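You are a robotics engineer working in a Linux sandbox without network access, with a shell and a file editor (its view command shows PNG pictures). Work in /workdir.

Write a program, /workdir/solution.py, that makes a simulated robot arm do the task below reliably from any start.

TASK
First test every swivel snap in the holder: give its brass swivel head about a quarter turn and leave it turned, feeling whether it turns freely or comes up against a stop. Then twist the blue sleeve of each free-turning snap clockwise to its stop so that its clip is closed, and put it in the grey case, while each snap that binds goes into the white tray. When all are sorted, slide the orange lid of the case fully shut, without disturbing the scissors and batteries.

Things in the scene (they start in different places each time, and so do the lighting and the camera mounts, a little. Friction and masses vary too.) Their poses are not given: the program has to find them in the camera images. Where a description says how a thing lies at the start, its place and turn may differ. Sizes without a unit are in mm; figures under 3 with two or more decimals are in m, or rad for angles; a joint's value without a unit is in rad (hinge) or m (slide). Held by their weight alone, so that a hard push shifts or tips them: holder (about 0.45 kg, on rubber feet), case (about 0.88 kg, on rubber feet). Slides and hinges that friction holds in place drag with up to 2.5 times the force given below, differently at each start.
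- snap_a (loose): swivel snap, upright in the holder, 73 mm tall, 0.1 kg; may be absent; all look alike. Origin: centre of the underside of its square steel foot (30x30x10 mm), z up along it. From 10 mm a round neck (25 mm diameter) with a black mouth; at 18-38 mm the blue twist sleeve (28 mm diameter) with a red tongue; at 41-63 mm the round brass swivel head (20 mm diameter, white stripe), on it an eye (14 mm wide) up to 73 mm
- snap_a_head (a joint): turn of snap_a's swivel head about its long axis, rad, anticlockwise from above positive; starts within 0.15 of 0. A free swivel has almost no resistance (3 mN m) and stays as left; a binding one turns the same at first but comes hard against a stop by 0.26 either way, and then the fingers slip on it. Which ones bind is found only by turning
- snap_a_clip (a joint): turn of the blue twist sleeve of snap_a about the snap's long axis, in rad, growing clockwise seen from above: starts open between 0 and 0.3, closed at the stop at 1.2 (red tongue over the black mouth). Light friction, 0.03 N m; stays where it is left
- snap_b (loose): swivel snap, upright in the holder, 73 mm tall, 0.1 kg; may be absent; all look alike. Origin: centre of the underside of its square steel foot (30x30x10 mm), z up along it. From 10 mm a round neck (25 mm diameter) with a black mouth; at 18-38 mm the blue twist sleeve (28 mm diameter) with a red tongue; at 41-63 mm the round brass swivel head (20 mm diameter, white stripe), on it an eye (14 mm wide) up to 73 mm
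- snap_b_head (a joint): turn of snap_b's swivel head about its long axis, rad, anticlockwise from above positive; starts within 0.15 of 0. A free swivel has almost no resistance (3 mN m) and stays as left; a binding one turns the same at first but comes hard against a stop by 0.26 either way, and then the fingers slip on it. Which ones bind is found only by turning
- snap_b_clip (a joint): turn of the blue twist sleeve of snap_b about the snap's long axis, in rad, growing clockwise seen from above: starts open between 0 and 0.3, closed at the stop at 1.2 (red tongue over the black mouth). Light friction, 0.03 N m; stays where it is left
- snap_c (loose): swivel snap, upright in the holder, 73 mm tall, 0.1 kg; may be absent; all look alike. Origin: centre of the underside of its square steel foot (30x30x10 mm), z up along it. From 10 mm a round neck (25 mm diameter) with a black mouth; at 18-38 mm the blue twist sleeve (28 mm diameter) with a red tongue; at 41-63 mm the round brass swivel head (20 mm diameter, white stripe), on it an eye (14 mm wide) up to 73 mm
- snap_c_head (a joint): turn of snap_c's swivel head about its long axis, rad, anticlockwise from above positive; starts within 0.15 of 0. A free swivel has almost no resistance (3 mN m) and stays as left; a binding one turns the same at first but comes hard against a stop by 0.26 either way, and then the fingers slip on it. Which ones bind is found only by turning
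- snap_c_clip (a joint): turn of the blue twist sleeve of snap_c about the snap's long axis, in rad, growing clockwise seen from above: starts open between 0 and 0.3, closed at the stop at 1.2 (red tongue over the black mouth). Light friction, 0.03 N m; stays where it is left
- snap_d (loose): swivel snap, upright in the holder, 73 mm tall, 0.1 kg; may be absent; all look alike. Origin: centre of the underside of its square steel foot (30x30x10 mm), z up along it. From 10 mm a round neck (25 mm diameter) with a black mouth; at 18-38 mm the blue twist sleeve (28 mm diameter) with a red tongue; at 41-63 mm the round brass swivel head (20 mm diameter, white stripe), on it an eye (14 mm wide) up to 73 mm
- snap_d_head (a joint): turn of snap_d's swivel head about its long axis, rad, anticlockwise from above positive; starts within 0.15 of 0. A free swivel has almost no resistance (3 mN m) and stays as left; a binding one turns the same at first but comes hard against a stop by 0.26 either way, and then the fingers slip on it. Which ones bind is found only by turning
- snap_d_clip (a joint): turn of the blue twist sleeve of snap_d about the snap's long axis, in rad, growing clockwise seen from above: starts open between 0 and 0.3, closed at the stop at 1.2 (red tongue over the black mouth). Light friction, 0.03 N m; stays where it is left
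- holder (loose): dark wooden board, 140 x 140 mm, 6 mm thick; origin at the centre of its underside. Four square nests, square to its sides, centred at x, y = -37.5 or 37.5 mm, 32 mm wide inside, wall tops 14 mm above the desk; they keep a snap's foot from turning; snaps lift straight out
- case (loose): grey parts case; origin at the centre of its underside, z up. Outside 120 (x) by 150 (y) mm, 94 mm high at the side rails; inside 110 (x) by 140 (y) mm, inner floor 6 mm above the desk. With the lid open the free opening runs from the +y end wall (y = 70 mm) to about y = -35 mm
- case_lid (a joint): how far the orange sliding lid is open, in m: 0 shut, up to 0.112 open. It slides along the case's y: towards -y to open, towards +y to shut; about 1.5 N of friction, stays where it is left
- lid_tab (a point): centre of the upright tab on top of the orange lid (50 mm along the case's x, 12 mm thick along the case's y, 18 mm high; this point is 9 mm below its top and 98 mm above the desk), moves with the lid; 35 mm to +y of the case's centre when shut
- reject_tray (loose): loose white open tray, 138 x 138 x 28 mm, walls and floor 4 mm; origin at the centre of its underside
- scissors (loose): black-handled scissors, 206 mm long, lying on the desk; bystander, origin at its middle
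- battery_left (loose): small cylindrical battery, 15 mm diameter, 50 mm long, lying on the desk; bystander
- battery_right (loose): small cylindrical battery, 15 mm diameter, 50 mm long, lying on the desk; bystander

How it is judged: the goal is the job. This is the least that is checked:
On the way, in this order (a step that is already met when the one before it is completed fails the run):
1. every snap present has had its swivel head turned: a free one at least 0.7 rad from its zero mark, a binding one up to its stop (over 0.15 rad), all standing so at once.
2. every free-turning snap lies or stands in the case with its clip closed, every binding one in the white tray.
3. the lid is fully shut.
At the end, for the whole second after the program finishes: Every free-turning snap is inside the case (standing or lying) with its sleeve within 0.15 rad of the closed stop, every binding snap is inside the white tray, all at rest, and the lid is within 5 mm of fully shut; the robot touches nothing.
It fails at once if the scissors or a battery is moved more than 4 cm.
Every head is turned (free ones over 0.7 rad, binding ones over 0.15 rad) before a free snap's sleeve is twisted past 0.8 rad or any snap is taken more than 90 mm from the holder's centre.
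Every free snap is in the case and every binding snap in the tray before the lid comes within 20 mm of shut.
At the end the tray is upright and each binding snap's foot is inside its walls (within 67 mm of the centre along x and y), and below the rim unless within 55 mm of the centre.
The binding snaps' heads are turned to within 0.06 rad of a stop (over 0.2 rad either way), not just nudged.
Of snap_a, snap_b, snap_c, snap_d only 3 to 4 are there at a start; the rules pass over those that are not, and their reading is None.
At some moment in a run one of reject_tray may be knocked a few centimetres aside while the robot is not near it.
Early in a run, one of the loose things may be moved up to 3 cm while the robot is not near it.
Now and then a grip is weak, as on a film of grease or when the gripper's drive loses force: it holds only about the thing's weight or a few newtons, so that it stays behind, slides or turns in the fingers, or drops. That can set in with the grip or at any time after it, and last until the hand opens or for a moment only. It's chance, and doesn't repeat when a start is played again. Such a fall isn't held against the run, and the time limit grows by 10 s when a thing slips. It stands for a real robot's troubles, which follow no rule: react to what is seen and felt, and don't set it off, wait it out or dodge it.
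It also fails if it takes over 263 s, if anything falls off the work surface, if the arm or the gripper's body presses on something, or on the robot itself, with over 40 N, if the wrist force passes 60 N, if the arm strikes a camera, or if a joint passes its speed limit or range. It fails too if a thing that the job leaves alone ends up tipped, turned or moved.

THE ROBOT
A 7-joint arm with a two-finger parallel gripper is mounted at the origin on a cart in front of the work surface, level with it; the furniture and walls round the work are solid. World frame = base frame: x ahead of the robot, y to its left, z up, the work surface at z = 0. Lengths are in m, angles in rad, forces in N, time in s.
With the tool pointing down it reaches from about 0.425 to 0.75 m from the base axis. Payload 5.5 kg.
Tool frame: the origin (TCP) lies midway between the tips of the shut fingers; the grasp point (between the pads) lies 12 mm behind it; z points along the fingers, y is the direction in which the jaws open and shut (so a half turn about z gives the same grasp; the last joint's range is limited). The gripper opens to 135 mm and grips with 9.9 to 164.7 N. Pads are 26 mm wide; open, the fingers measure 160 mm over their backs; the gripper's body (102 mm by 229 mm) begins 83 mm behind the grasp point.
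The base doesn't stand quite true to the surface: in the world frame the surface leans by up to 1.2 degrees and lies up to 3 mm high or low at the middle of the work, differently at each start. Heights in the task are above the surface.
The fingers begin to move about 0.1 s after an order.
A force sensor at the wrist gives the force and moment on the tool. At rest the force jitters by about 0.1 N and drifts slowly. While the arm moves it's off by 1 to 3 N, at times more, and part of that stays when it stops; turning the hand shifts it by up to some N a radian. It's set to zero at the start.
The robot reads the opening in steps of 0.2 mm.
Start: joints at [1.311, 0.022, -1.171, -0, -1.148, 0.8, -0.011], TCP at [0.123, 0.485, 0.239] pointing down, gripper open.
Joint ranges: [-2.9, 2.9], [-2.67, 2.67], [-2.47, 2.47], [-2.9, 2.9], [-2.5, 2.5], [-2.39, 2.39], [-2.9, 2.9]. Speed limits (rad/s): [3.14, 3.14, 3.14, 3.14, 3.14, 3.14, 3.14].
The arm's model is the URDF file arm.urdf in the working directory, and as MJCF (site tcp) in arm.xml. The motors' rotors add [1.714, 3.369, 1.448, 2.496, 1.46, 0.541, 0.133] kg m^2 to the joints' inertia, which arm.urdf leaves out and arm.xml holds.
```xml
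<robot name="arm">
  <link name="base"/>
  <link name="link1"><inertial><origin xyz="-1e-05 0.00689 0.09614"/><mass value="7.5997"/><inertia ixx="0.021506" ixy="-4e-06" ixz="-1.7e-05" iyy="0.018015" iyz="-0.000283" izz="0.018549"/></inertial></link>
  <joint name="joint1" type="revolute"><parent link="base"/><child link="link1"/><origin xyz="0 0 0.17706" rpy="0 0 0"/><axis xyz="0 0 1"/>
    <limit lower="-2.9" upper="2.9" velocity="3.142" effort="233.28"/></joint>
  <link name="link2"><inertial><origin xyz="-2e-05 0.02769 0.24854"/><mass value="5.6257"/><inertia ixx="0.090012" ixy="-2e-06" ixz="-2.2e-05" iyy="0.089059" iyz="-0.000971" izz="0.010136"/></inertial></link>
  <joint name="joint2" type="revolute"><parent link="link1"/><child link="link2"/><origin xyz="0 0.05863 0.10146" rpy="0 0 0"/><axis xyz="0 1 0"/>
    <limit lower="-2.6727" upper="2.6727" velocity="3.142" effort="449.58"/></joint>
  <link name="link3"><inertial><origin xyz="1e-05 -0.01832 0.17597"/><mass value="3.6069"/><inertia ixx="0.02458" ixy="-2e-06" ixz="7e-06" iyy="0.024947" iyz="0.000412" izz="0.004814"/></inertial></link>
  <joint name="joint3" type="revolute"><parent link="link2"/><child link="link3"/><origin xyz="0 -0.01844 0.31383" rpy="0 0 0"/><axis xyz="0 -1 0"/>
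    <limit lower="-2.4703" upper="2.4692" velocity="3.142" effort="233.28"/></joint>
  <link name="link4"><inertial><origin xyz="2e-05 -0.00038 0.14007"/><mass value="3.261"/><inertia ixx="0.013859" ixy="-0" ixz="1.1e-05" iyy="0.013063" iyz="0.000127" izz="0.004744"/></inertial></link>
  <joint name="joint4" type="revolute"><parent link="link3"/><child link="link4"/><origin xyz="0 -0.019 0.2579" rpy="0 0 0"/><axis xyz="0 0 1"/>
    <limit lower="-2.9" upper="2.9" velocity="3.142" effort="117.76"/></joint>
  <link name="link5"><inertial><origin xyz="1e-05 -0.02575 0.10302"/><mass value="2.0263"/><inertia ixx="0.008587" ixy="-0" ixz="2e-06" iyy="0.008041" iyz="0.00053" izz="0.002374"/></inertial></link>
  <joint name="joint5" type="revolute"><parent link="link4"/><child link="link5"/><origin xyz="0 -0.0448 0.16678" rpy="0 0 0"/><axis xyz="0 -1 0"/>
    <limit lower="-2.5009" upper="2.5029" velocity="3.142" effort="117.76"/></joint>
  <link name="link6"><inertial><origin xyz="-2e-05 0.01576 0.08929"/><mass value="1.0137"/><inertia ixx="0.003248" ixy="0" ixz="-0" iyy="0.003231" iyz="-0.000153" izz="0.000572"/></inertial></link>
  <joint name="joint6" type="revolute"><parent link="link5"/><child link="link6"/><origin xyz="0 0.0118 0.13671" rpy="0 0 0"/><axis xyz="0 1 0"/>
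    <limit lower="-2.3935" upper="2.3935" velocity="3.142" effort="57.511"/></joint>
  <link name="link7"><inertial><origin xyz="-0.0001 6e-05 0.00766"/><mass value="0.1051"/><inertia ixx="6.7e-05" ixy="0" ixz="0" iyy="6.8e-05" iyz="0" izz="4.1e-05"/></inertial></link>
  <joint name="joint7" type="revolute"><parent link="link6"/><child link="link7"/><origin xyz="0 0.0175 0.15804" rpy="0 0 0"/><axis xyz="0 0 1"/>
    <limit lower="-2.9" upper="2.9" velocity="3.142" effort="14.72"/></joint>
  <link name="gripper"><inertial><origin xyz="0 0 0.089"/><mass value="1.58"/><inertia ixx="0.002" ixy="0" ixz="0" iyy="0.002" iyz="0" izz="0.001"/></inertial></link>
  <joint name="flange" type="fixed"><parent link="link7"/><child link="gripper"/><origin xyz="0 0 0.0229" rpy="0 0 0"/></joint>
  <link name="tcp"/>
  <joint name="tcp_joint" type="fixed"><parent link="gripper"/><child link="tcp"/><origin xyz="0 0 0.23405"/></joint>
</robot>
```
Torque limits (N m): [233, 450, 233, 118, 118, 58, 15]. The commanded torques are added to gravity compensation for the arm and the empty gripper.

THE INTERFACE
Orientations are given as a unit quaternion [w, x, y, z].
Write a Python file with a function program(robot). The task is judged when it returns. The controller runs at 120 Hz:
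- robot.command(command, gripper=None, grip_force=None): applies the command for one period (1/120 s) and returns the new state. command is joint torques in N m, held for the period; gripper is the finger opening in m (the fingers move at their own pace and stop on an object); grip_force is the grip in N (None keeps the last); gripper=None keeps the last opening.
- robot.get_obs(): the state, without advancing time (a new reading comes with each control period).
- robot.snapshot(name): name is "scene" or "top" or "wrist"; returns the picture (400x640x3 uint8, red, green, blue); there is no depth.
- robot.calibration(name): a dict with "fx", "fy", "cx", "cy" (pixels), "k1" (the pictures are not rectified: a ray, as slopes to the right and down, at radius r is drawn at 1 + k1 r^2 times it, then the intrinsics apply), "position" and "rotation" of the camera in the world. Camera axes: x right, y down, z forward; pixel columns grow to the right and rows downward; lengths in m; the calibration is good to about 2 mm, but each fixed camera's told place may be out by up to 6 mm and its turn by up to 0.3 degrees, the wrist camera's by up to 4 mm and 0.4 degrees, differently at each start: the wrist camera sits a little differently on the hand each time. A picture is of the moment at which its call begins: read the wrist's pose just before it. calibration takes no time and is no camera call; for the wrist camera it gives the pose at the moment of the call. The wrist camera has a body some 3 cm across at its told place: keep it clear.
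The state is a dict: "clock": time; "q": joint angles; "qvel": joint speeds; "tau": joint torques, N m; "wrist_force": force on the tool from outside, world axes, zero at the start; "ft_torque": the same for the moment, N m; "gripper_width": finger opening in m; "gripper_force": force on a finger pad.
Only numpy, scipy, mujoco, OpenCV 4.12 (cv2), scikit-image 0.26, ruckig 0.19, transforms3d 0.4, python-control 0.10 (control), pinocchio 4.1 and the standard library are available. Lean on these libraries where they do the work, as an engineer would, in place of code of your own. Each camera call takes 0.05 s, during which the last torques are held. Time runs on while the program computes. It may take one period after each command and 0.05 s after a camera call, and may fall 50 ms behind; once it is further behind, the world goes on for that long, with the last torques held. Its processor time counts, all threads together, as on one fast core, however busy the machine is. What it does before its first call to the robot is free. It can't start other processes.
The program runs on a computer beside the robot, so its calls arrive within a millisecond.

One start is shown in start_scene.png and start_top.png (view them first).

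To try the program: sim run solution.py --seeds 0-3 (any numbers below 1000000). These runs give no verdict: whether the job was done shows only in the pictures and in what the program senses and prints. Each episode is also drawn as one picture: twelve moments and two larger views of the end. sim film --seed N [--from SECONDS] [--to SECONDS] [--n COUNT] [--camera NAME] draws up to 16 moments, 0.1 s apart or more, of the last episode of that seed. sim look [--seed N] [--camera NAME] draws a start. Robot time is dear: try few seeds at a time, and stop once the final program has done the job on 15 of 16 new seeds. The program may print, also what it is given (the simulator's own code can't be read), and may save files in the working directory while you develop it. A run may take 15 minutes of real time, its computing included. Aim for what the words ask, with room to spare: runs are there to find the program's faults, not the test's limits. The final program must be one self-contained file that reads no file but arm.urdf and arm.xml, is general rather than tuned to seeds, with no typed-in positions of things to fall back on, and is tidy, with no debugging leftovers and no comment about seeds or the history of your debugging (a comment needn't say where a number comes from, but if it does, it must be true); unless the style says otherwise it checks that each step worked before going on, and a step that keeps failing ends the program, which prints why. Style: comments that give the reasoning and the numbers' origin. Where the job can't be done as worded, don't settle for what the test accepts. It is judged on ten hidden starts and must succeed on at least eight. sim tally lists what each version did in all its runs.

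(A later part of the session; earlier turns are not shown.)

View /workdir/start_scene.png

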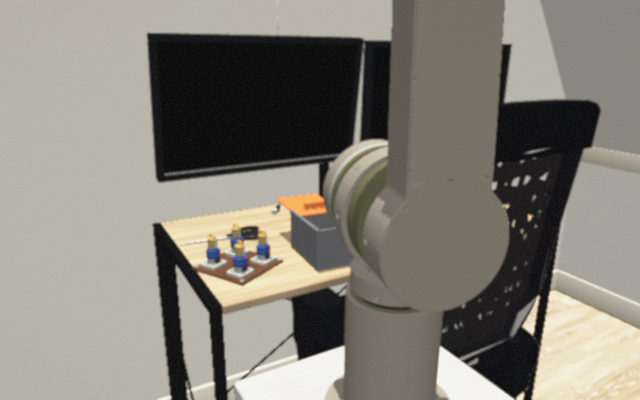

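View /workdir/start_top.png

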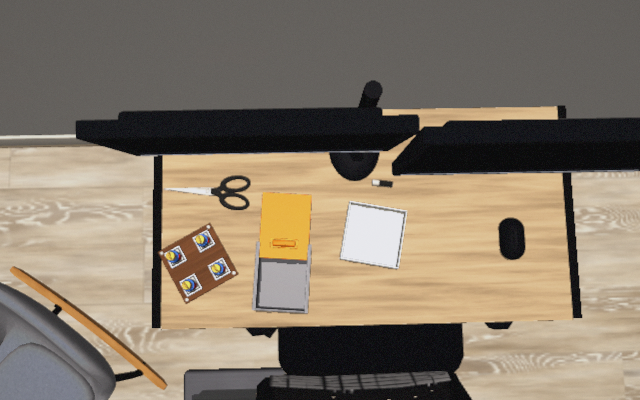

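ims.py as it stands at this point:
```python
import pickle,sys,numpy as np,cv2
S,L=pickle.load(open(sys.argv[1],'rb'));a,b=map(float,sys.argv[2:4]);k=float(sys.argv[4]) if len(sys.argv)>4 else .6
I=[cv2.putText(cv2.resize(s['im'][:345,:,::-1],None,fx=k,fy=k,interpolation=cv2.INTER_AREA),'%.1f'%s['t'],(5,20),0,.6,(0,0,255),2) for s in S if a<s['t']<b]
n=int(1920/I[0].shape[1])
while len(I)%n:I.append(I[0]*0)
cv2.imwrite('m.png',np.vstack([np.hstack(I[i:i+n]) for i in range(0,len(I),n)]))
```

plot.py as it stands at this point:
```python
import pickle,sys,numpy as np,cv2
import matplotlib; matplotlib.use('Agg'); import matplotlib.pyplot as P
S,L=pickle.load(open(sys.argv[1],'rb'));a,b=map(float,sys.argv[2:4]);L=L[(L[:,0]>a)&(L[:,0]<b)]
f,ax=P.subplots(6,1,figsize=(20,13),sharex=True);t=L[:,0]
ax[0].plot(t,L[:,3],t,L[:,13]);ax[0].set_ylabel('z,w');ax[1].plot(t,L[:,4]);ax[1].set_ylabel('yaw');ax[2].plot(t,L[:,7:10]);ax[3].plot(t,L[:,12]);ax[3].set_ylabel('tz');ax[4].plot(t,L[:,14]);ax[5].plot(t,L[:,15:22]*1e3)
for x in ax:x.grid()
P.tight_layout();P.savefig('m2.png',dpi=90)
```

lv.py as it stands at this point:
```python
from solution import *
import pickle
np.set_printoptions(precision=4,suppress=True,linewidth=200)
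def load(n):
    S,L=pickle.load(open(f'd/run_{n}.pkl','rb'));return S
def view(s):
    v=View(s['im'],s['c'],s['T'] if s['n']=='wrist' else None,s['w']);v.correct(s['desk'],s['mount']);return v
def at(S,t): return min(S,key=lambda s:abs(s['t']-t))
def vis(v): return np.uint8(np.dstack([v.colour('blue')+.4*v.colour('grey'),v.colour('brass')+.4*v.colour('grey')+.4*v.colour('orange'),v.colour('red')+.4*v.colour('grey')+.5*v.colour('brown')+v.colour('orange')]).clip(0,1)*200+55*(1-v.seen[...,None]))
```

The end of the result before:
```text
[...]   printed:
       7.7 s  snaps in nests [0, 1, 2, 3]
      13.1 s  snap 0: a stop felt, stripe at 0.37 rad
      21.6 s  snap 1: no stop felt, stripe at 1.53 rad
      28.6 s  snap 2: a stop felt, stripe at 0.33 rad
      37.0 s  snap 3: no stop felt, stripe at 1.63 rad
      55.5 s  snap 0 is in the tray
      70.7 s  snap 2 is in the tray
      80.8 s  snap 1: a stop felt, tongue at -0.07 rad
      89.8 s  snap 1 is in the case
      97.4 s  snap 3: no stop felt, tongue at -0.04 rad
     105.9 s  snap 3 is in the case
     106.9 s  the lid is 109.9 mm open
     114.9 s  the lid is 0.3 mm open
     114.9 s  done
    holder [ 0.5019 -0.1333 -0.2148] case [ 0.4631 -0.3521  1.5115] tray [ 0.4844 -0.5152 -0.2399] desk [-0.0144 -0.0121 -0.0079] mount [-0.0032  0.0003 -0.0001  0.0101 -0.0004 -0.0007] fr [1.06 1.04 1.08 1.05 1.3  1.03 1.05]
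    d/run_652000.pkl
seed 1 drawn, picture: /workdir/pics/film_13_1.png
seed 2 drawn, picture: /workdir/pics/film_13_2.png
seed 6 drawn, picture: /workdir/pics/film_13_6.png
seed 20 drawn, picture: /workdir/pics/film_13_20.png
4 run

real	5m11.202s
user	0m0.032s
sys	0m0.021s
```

```bash
cd /workdir; python3 ims.py d/run_965098.pkl 31 62 .75; python3 plot.py d/run_965098.pkl 34 56; python3 - <<'E'
from lv import *
S=load('965098')
for s in S[11:20]:print(round(s['t'],1),s['tray'])
E
```

View /workdir/m.png

View /workdir/m2.png

```text
32.7 [ 0.466 -0.53  -0.263]
33.6 [ 0.466 -0.53  -0.263]
35.6 [ 0.4679 -0.5376 -0.2373]
43.2 [ 0.4679 -0.5376 -0.2373]
44.0 [ 0.4679 -0.5376 -0.2373]
44.9 [ 0.4679 -0.5376 -0.2373]
45.7 [ 0.4393 -0.5743 -0.2389]
46.7 [ 0.4393 -0.5743 -0.2389]
52.8 [ 0.4393 -0.5746 -0.2384]
```

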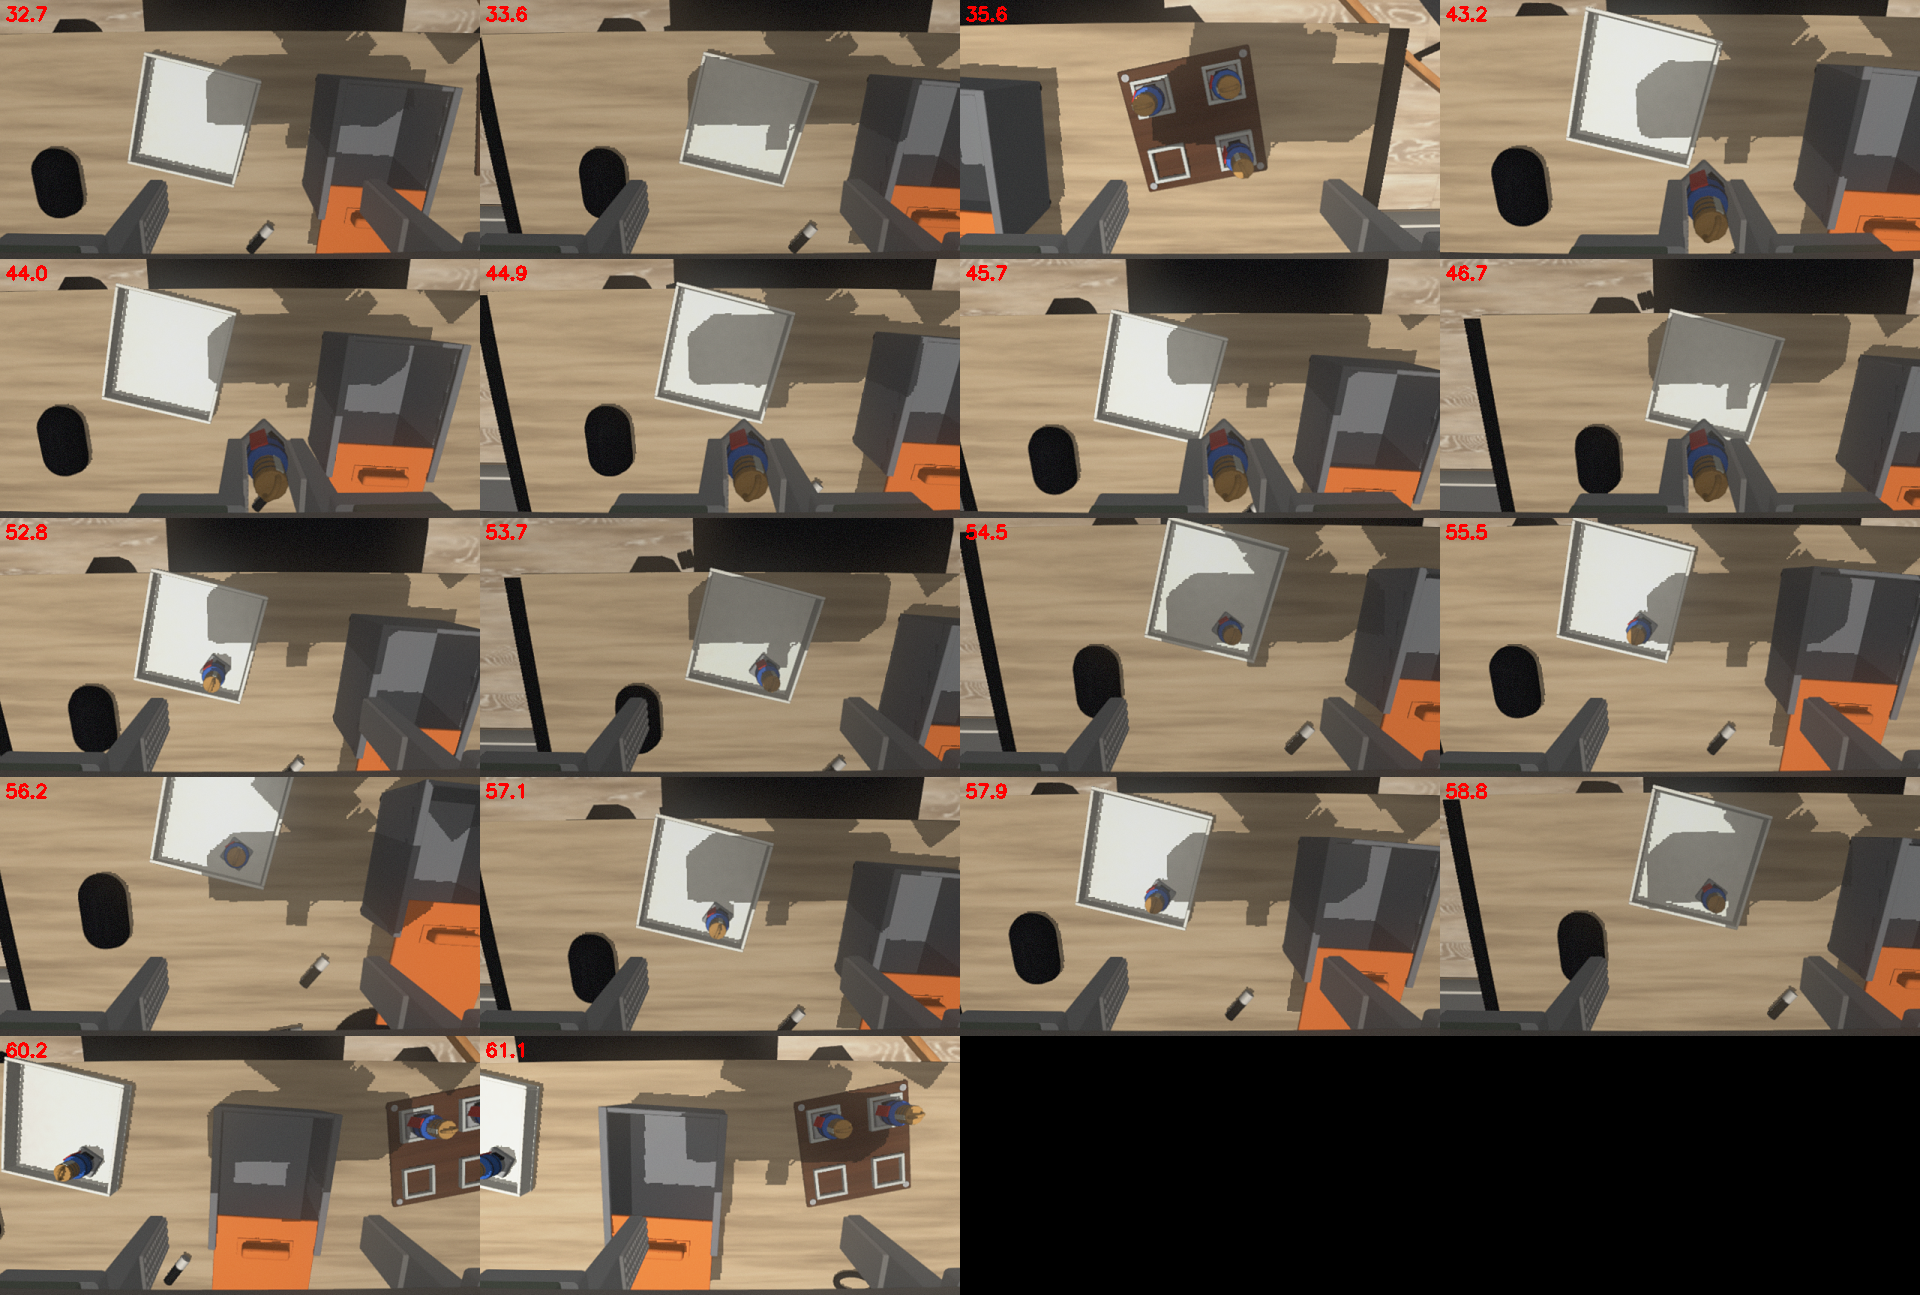

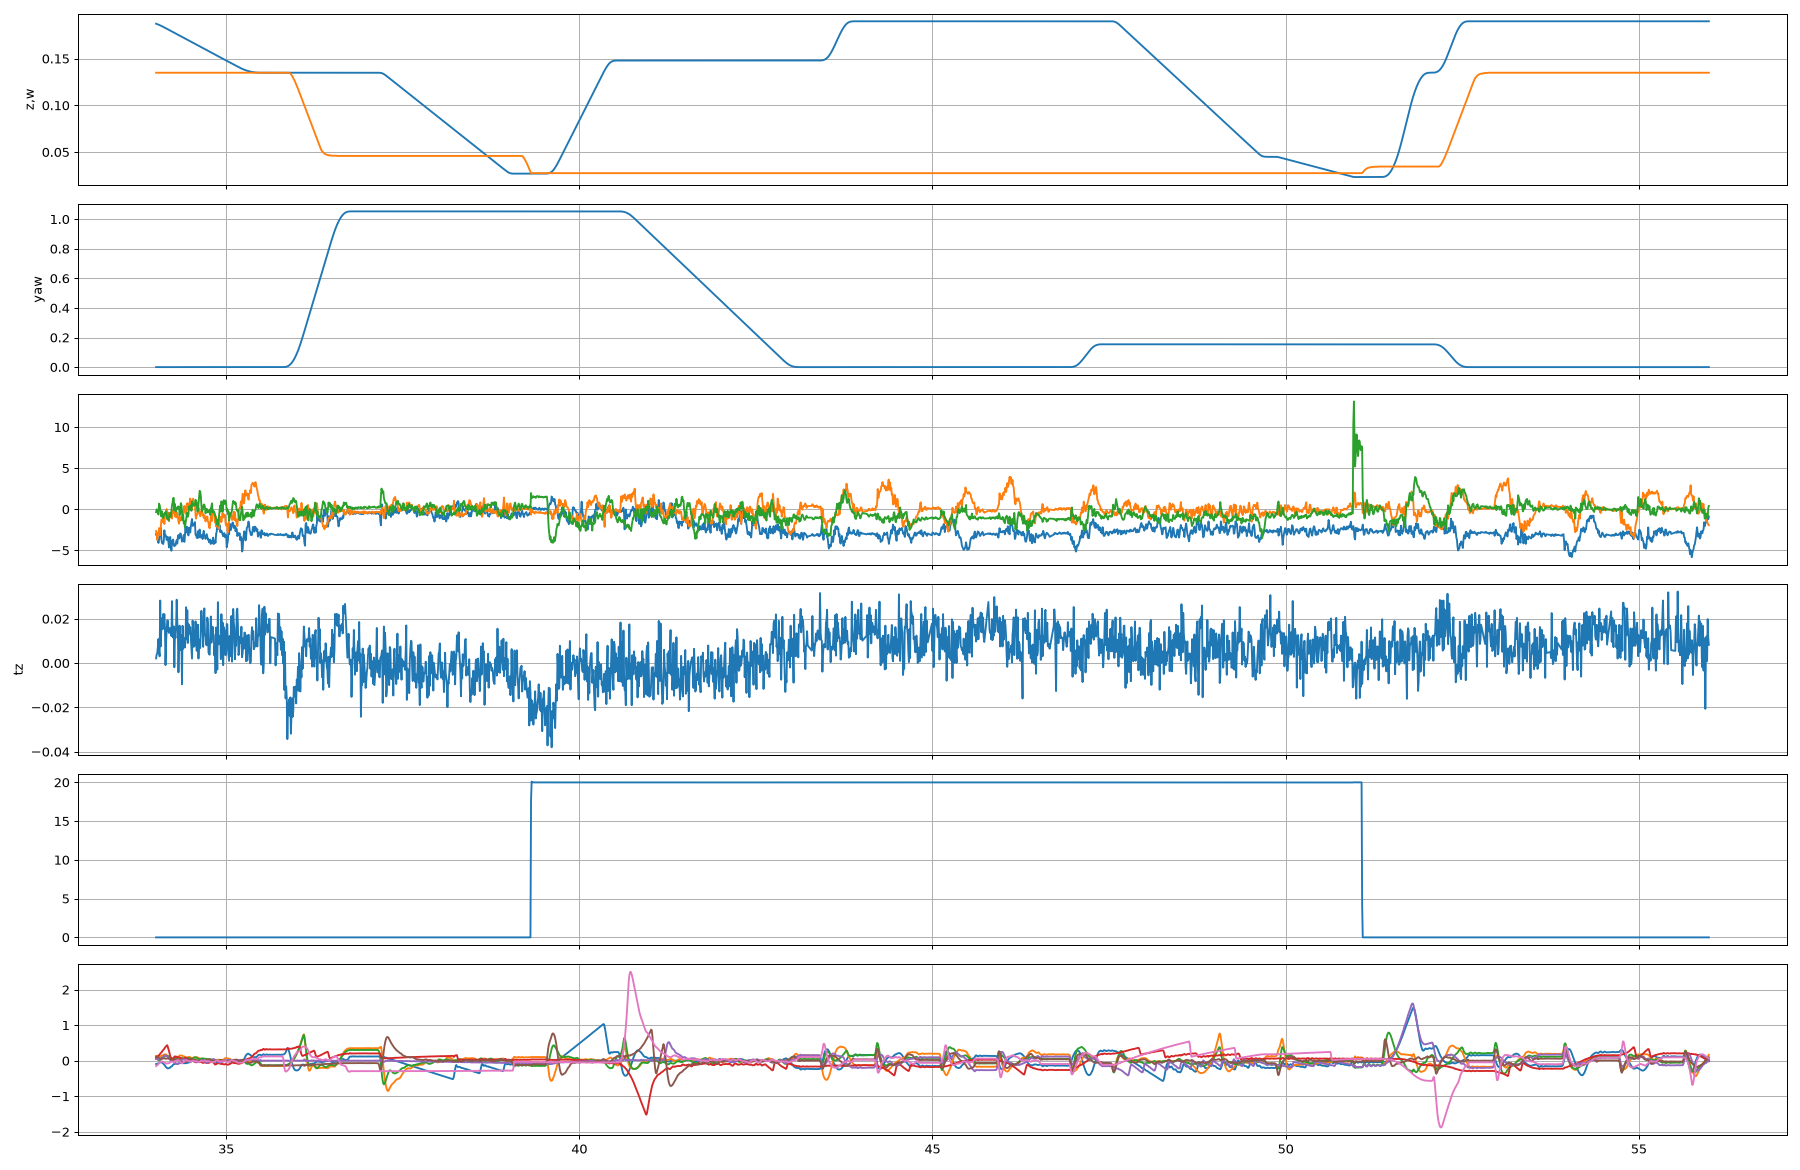

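```bash
cd /workdir; python3 - <<'E'
from lv import *
S=load('965098');rows=[]
for t,(x,y) in ((53.7,(383,210)),(56.2,(314,102)),(58.8,(364,158))):
    s=at(S,t);v=view(s)
    c=lambda i:cv2.resize(i[y-35:y+35,x-35:x+35],None,fx=5,fy=5,interpolation=cv2.INTER_NEAREST)
    f=lambda x:cv2.applyColorMap(np.uint8(np.clip(x*200+128,0,255)),cv2.COLORMAP_TURBO)
    rows.append(np.hstack([c(cv2.convertScaleAbs(s['im'][...,::-1],alpha=1.5)),c(vis(v)),c(f(v.rg)),c(f(v.gb))]))
    print(v.rg[y,x-24:x+24:2].round(2),'\n',v.gb[y,x-24:x+24:2].round(2),len(snap_blobs(v)))
cv2.imwrite('m.png',np.vstack(rows))
import glob
for f in glob.glob('d/run*'):
    S=load(f[6:12]);o=[]
    for s in S[1:]:
        v=view(s);w=(v.rg+v.gb)[:325];b=(w<-.55)&v.lit[:325];br=v.colour('brass')[:325]>0
        o.append([np.median(v.rg[:325][b]),np.median(v.gb[:325][b]),np.median(v.gb[:325][br]),np.percentile(w[v.grey[:325]>.8],50),np.percentile(s['im'][:325].min(2),.5)] if b.sum()>50 and br.sum()>50 else [np.nan]*5)
    print(f,np.nanmin(o,0).round(2),np.nanmax(o,0).round(2))
E
```

View /workdir/m.png

```text
[-0.14 -0.14 -0.14 -0.13 -0.13 -0.29 -0.42 -0.4  -0.19 -0.05 -0.03 -0.05 -0.04 -0.01  0.03  0.03 -0.04 -0.08 -0.11 -0.19 -0.15 -0.13 -0.13 -0.13] 
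 [-0.16 -0.16 -0.16 -0.16 -0.21 -0.58 -0.68 -0.69 -0.42 -0.07 -0.07 -0.08 -0.06 -0.01 -0.01 -0.01 -0.06 -0.09 -0.15 -0.42 -0.23 -0.15 -0.15 -0.15] 0
[-0.12 -0.11 -0.12 -0.12 -0.16 -0.23 -0.17  0.01  0.03  0.02  0.02  0.03  0.02  0.02  0.02  0.02  0.02  0.03 -0.03 -0.24 -0.24 -0.13 -0.12 -0.11] 
 [-0.16 -0.17 -0.18 -0.19 -0.25 -0.46 -0.34 -0.02 -0.    0.01  0.01  0.01 -0.01  0.   -0.01 -0.    0.    0.01 -0.11 -0.46 -0.48 -0.24 -0.19 -0.18] 0
[-0.12 -0.14 -0.13 -0.13 -0.12 -0.16 -0.24 -0.26 -0.23 -0.06 -0.03 -0.04 -0.01  0.    0.04 -0.01 -0.07 -0.1  -0.19 -0.27 -0.14 -0.11 -0.11 -0.11] 
 [-0.16 -0.19 -0.19 -0.19 -0.22 -0.35 -0.55 -0.54 -0.5  -0.15 -0.05 -0.08 -0.05  0.02  0.02 -0.03 -0.07 -0.14 -0.35 -0.55 -0.3  -0.16 -0.15 -0.15] 0
d/run_652000.pkl [-0.57 -0.78  0.19 -0.34  6.  ] [-0.28 -0.57  0.31 -0.28 39.  ]
d/run_512941.pkl [-0.46 -0.74  0.27 -0.33  6.  ] [-0.34 -0.63  0.35 -0.28 35.  ]
d/run_125156.pkl [-0.64 -0.82  0.32 -0.37  7.  ] [-0.51 -0.77  0.58 -0.3  26.  ]
d/run_736180.pkl [-0.59 -0.75  0.28 -0.37  5.  ] [-0.27 -0.52  0.33 -0.29 27.  ]
d/run_022366.pkl [-0.65 -0.78  0.25 -0.35  5.  ] [-0.27 -0.53  0.36 -0.27 28.  ]
d/run_965098.pkl [-0.49 -0.71  0.16 -0.36  6.  ] [-0.23 -0.46  0.28 -0.27 33.  ]
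d/run_022692.pkl [-0.62 -0.76  0.26 -0.35  5.  ] [-0.4  -0.65  0.34 -0.31 26.  ]
d/run_794426.pkl [-0.57 -0.79  0.29 -0.36  5.  ] [-0.49 -0.72  0.36 -0.29 16.  ]
d/run_779847.pkl [-0.65 -0.76  0.28 -0.36  6.  ] [-0.53 -0.71  0.31 -0.29 24.  ]
```

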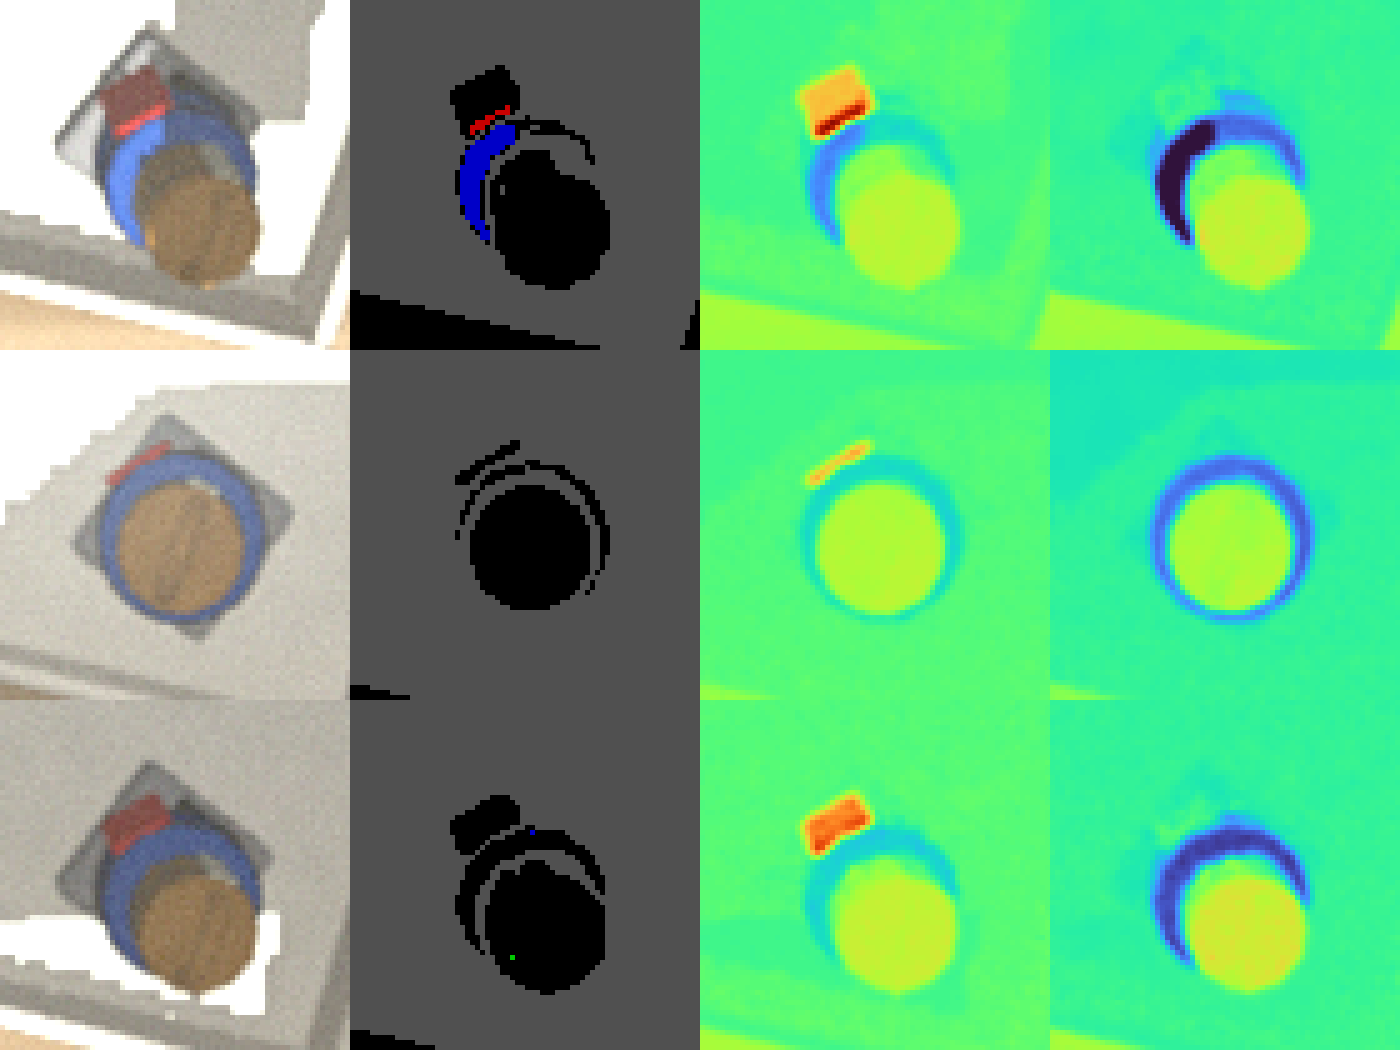

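```bash
cd /workdir; python3 - <<'E'
from lv import *
I=[]
for n,ts in (('965098',(3.2,4.6,7.3,13.4,21.7,33.6,56.2,57.1,60.2,61.1)),('652000',(7.5,13,21.5,55.4,80.7,106.8))):
    S=load(n)
    for t in ts:
        s=at(S,t);I.append(cv2.putText(cv2.resize(cv2.convertScaleAbs(s['im'][...,::-1],alpha=1.5),None,fx=.75,fy=.75),'%s %.1f'%(n,s['t']),(5,20),0,.6,(0,0,255),2))
cv2.imwrite('m.png',np.vstack([np.hstack(I[i:i+4]) for i in range(0,16,4)]))
E
```

View /workdir/m.png

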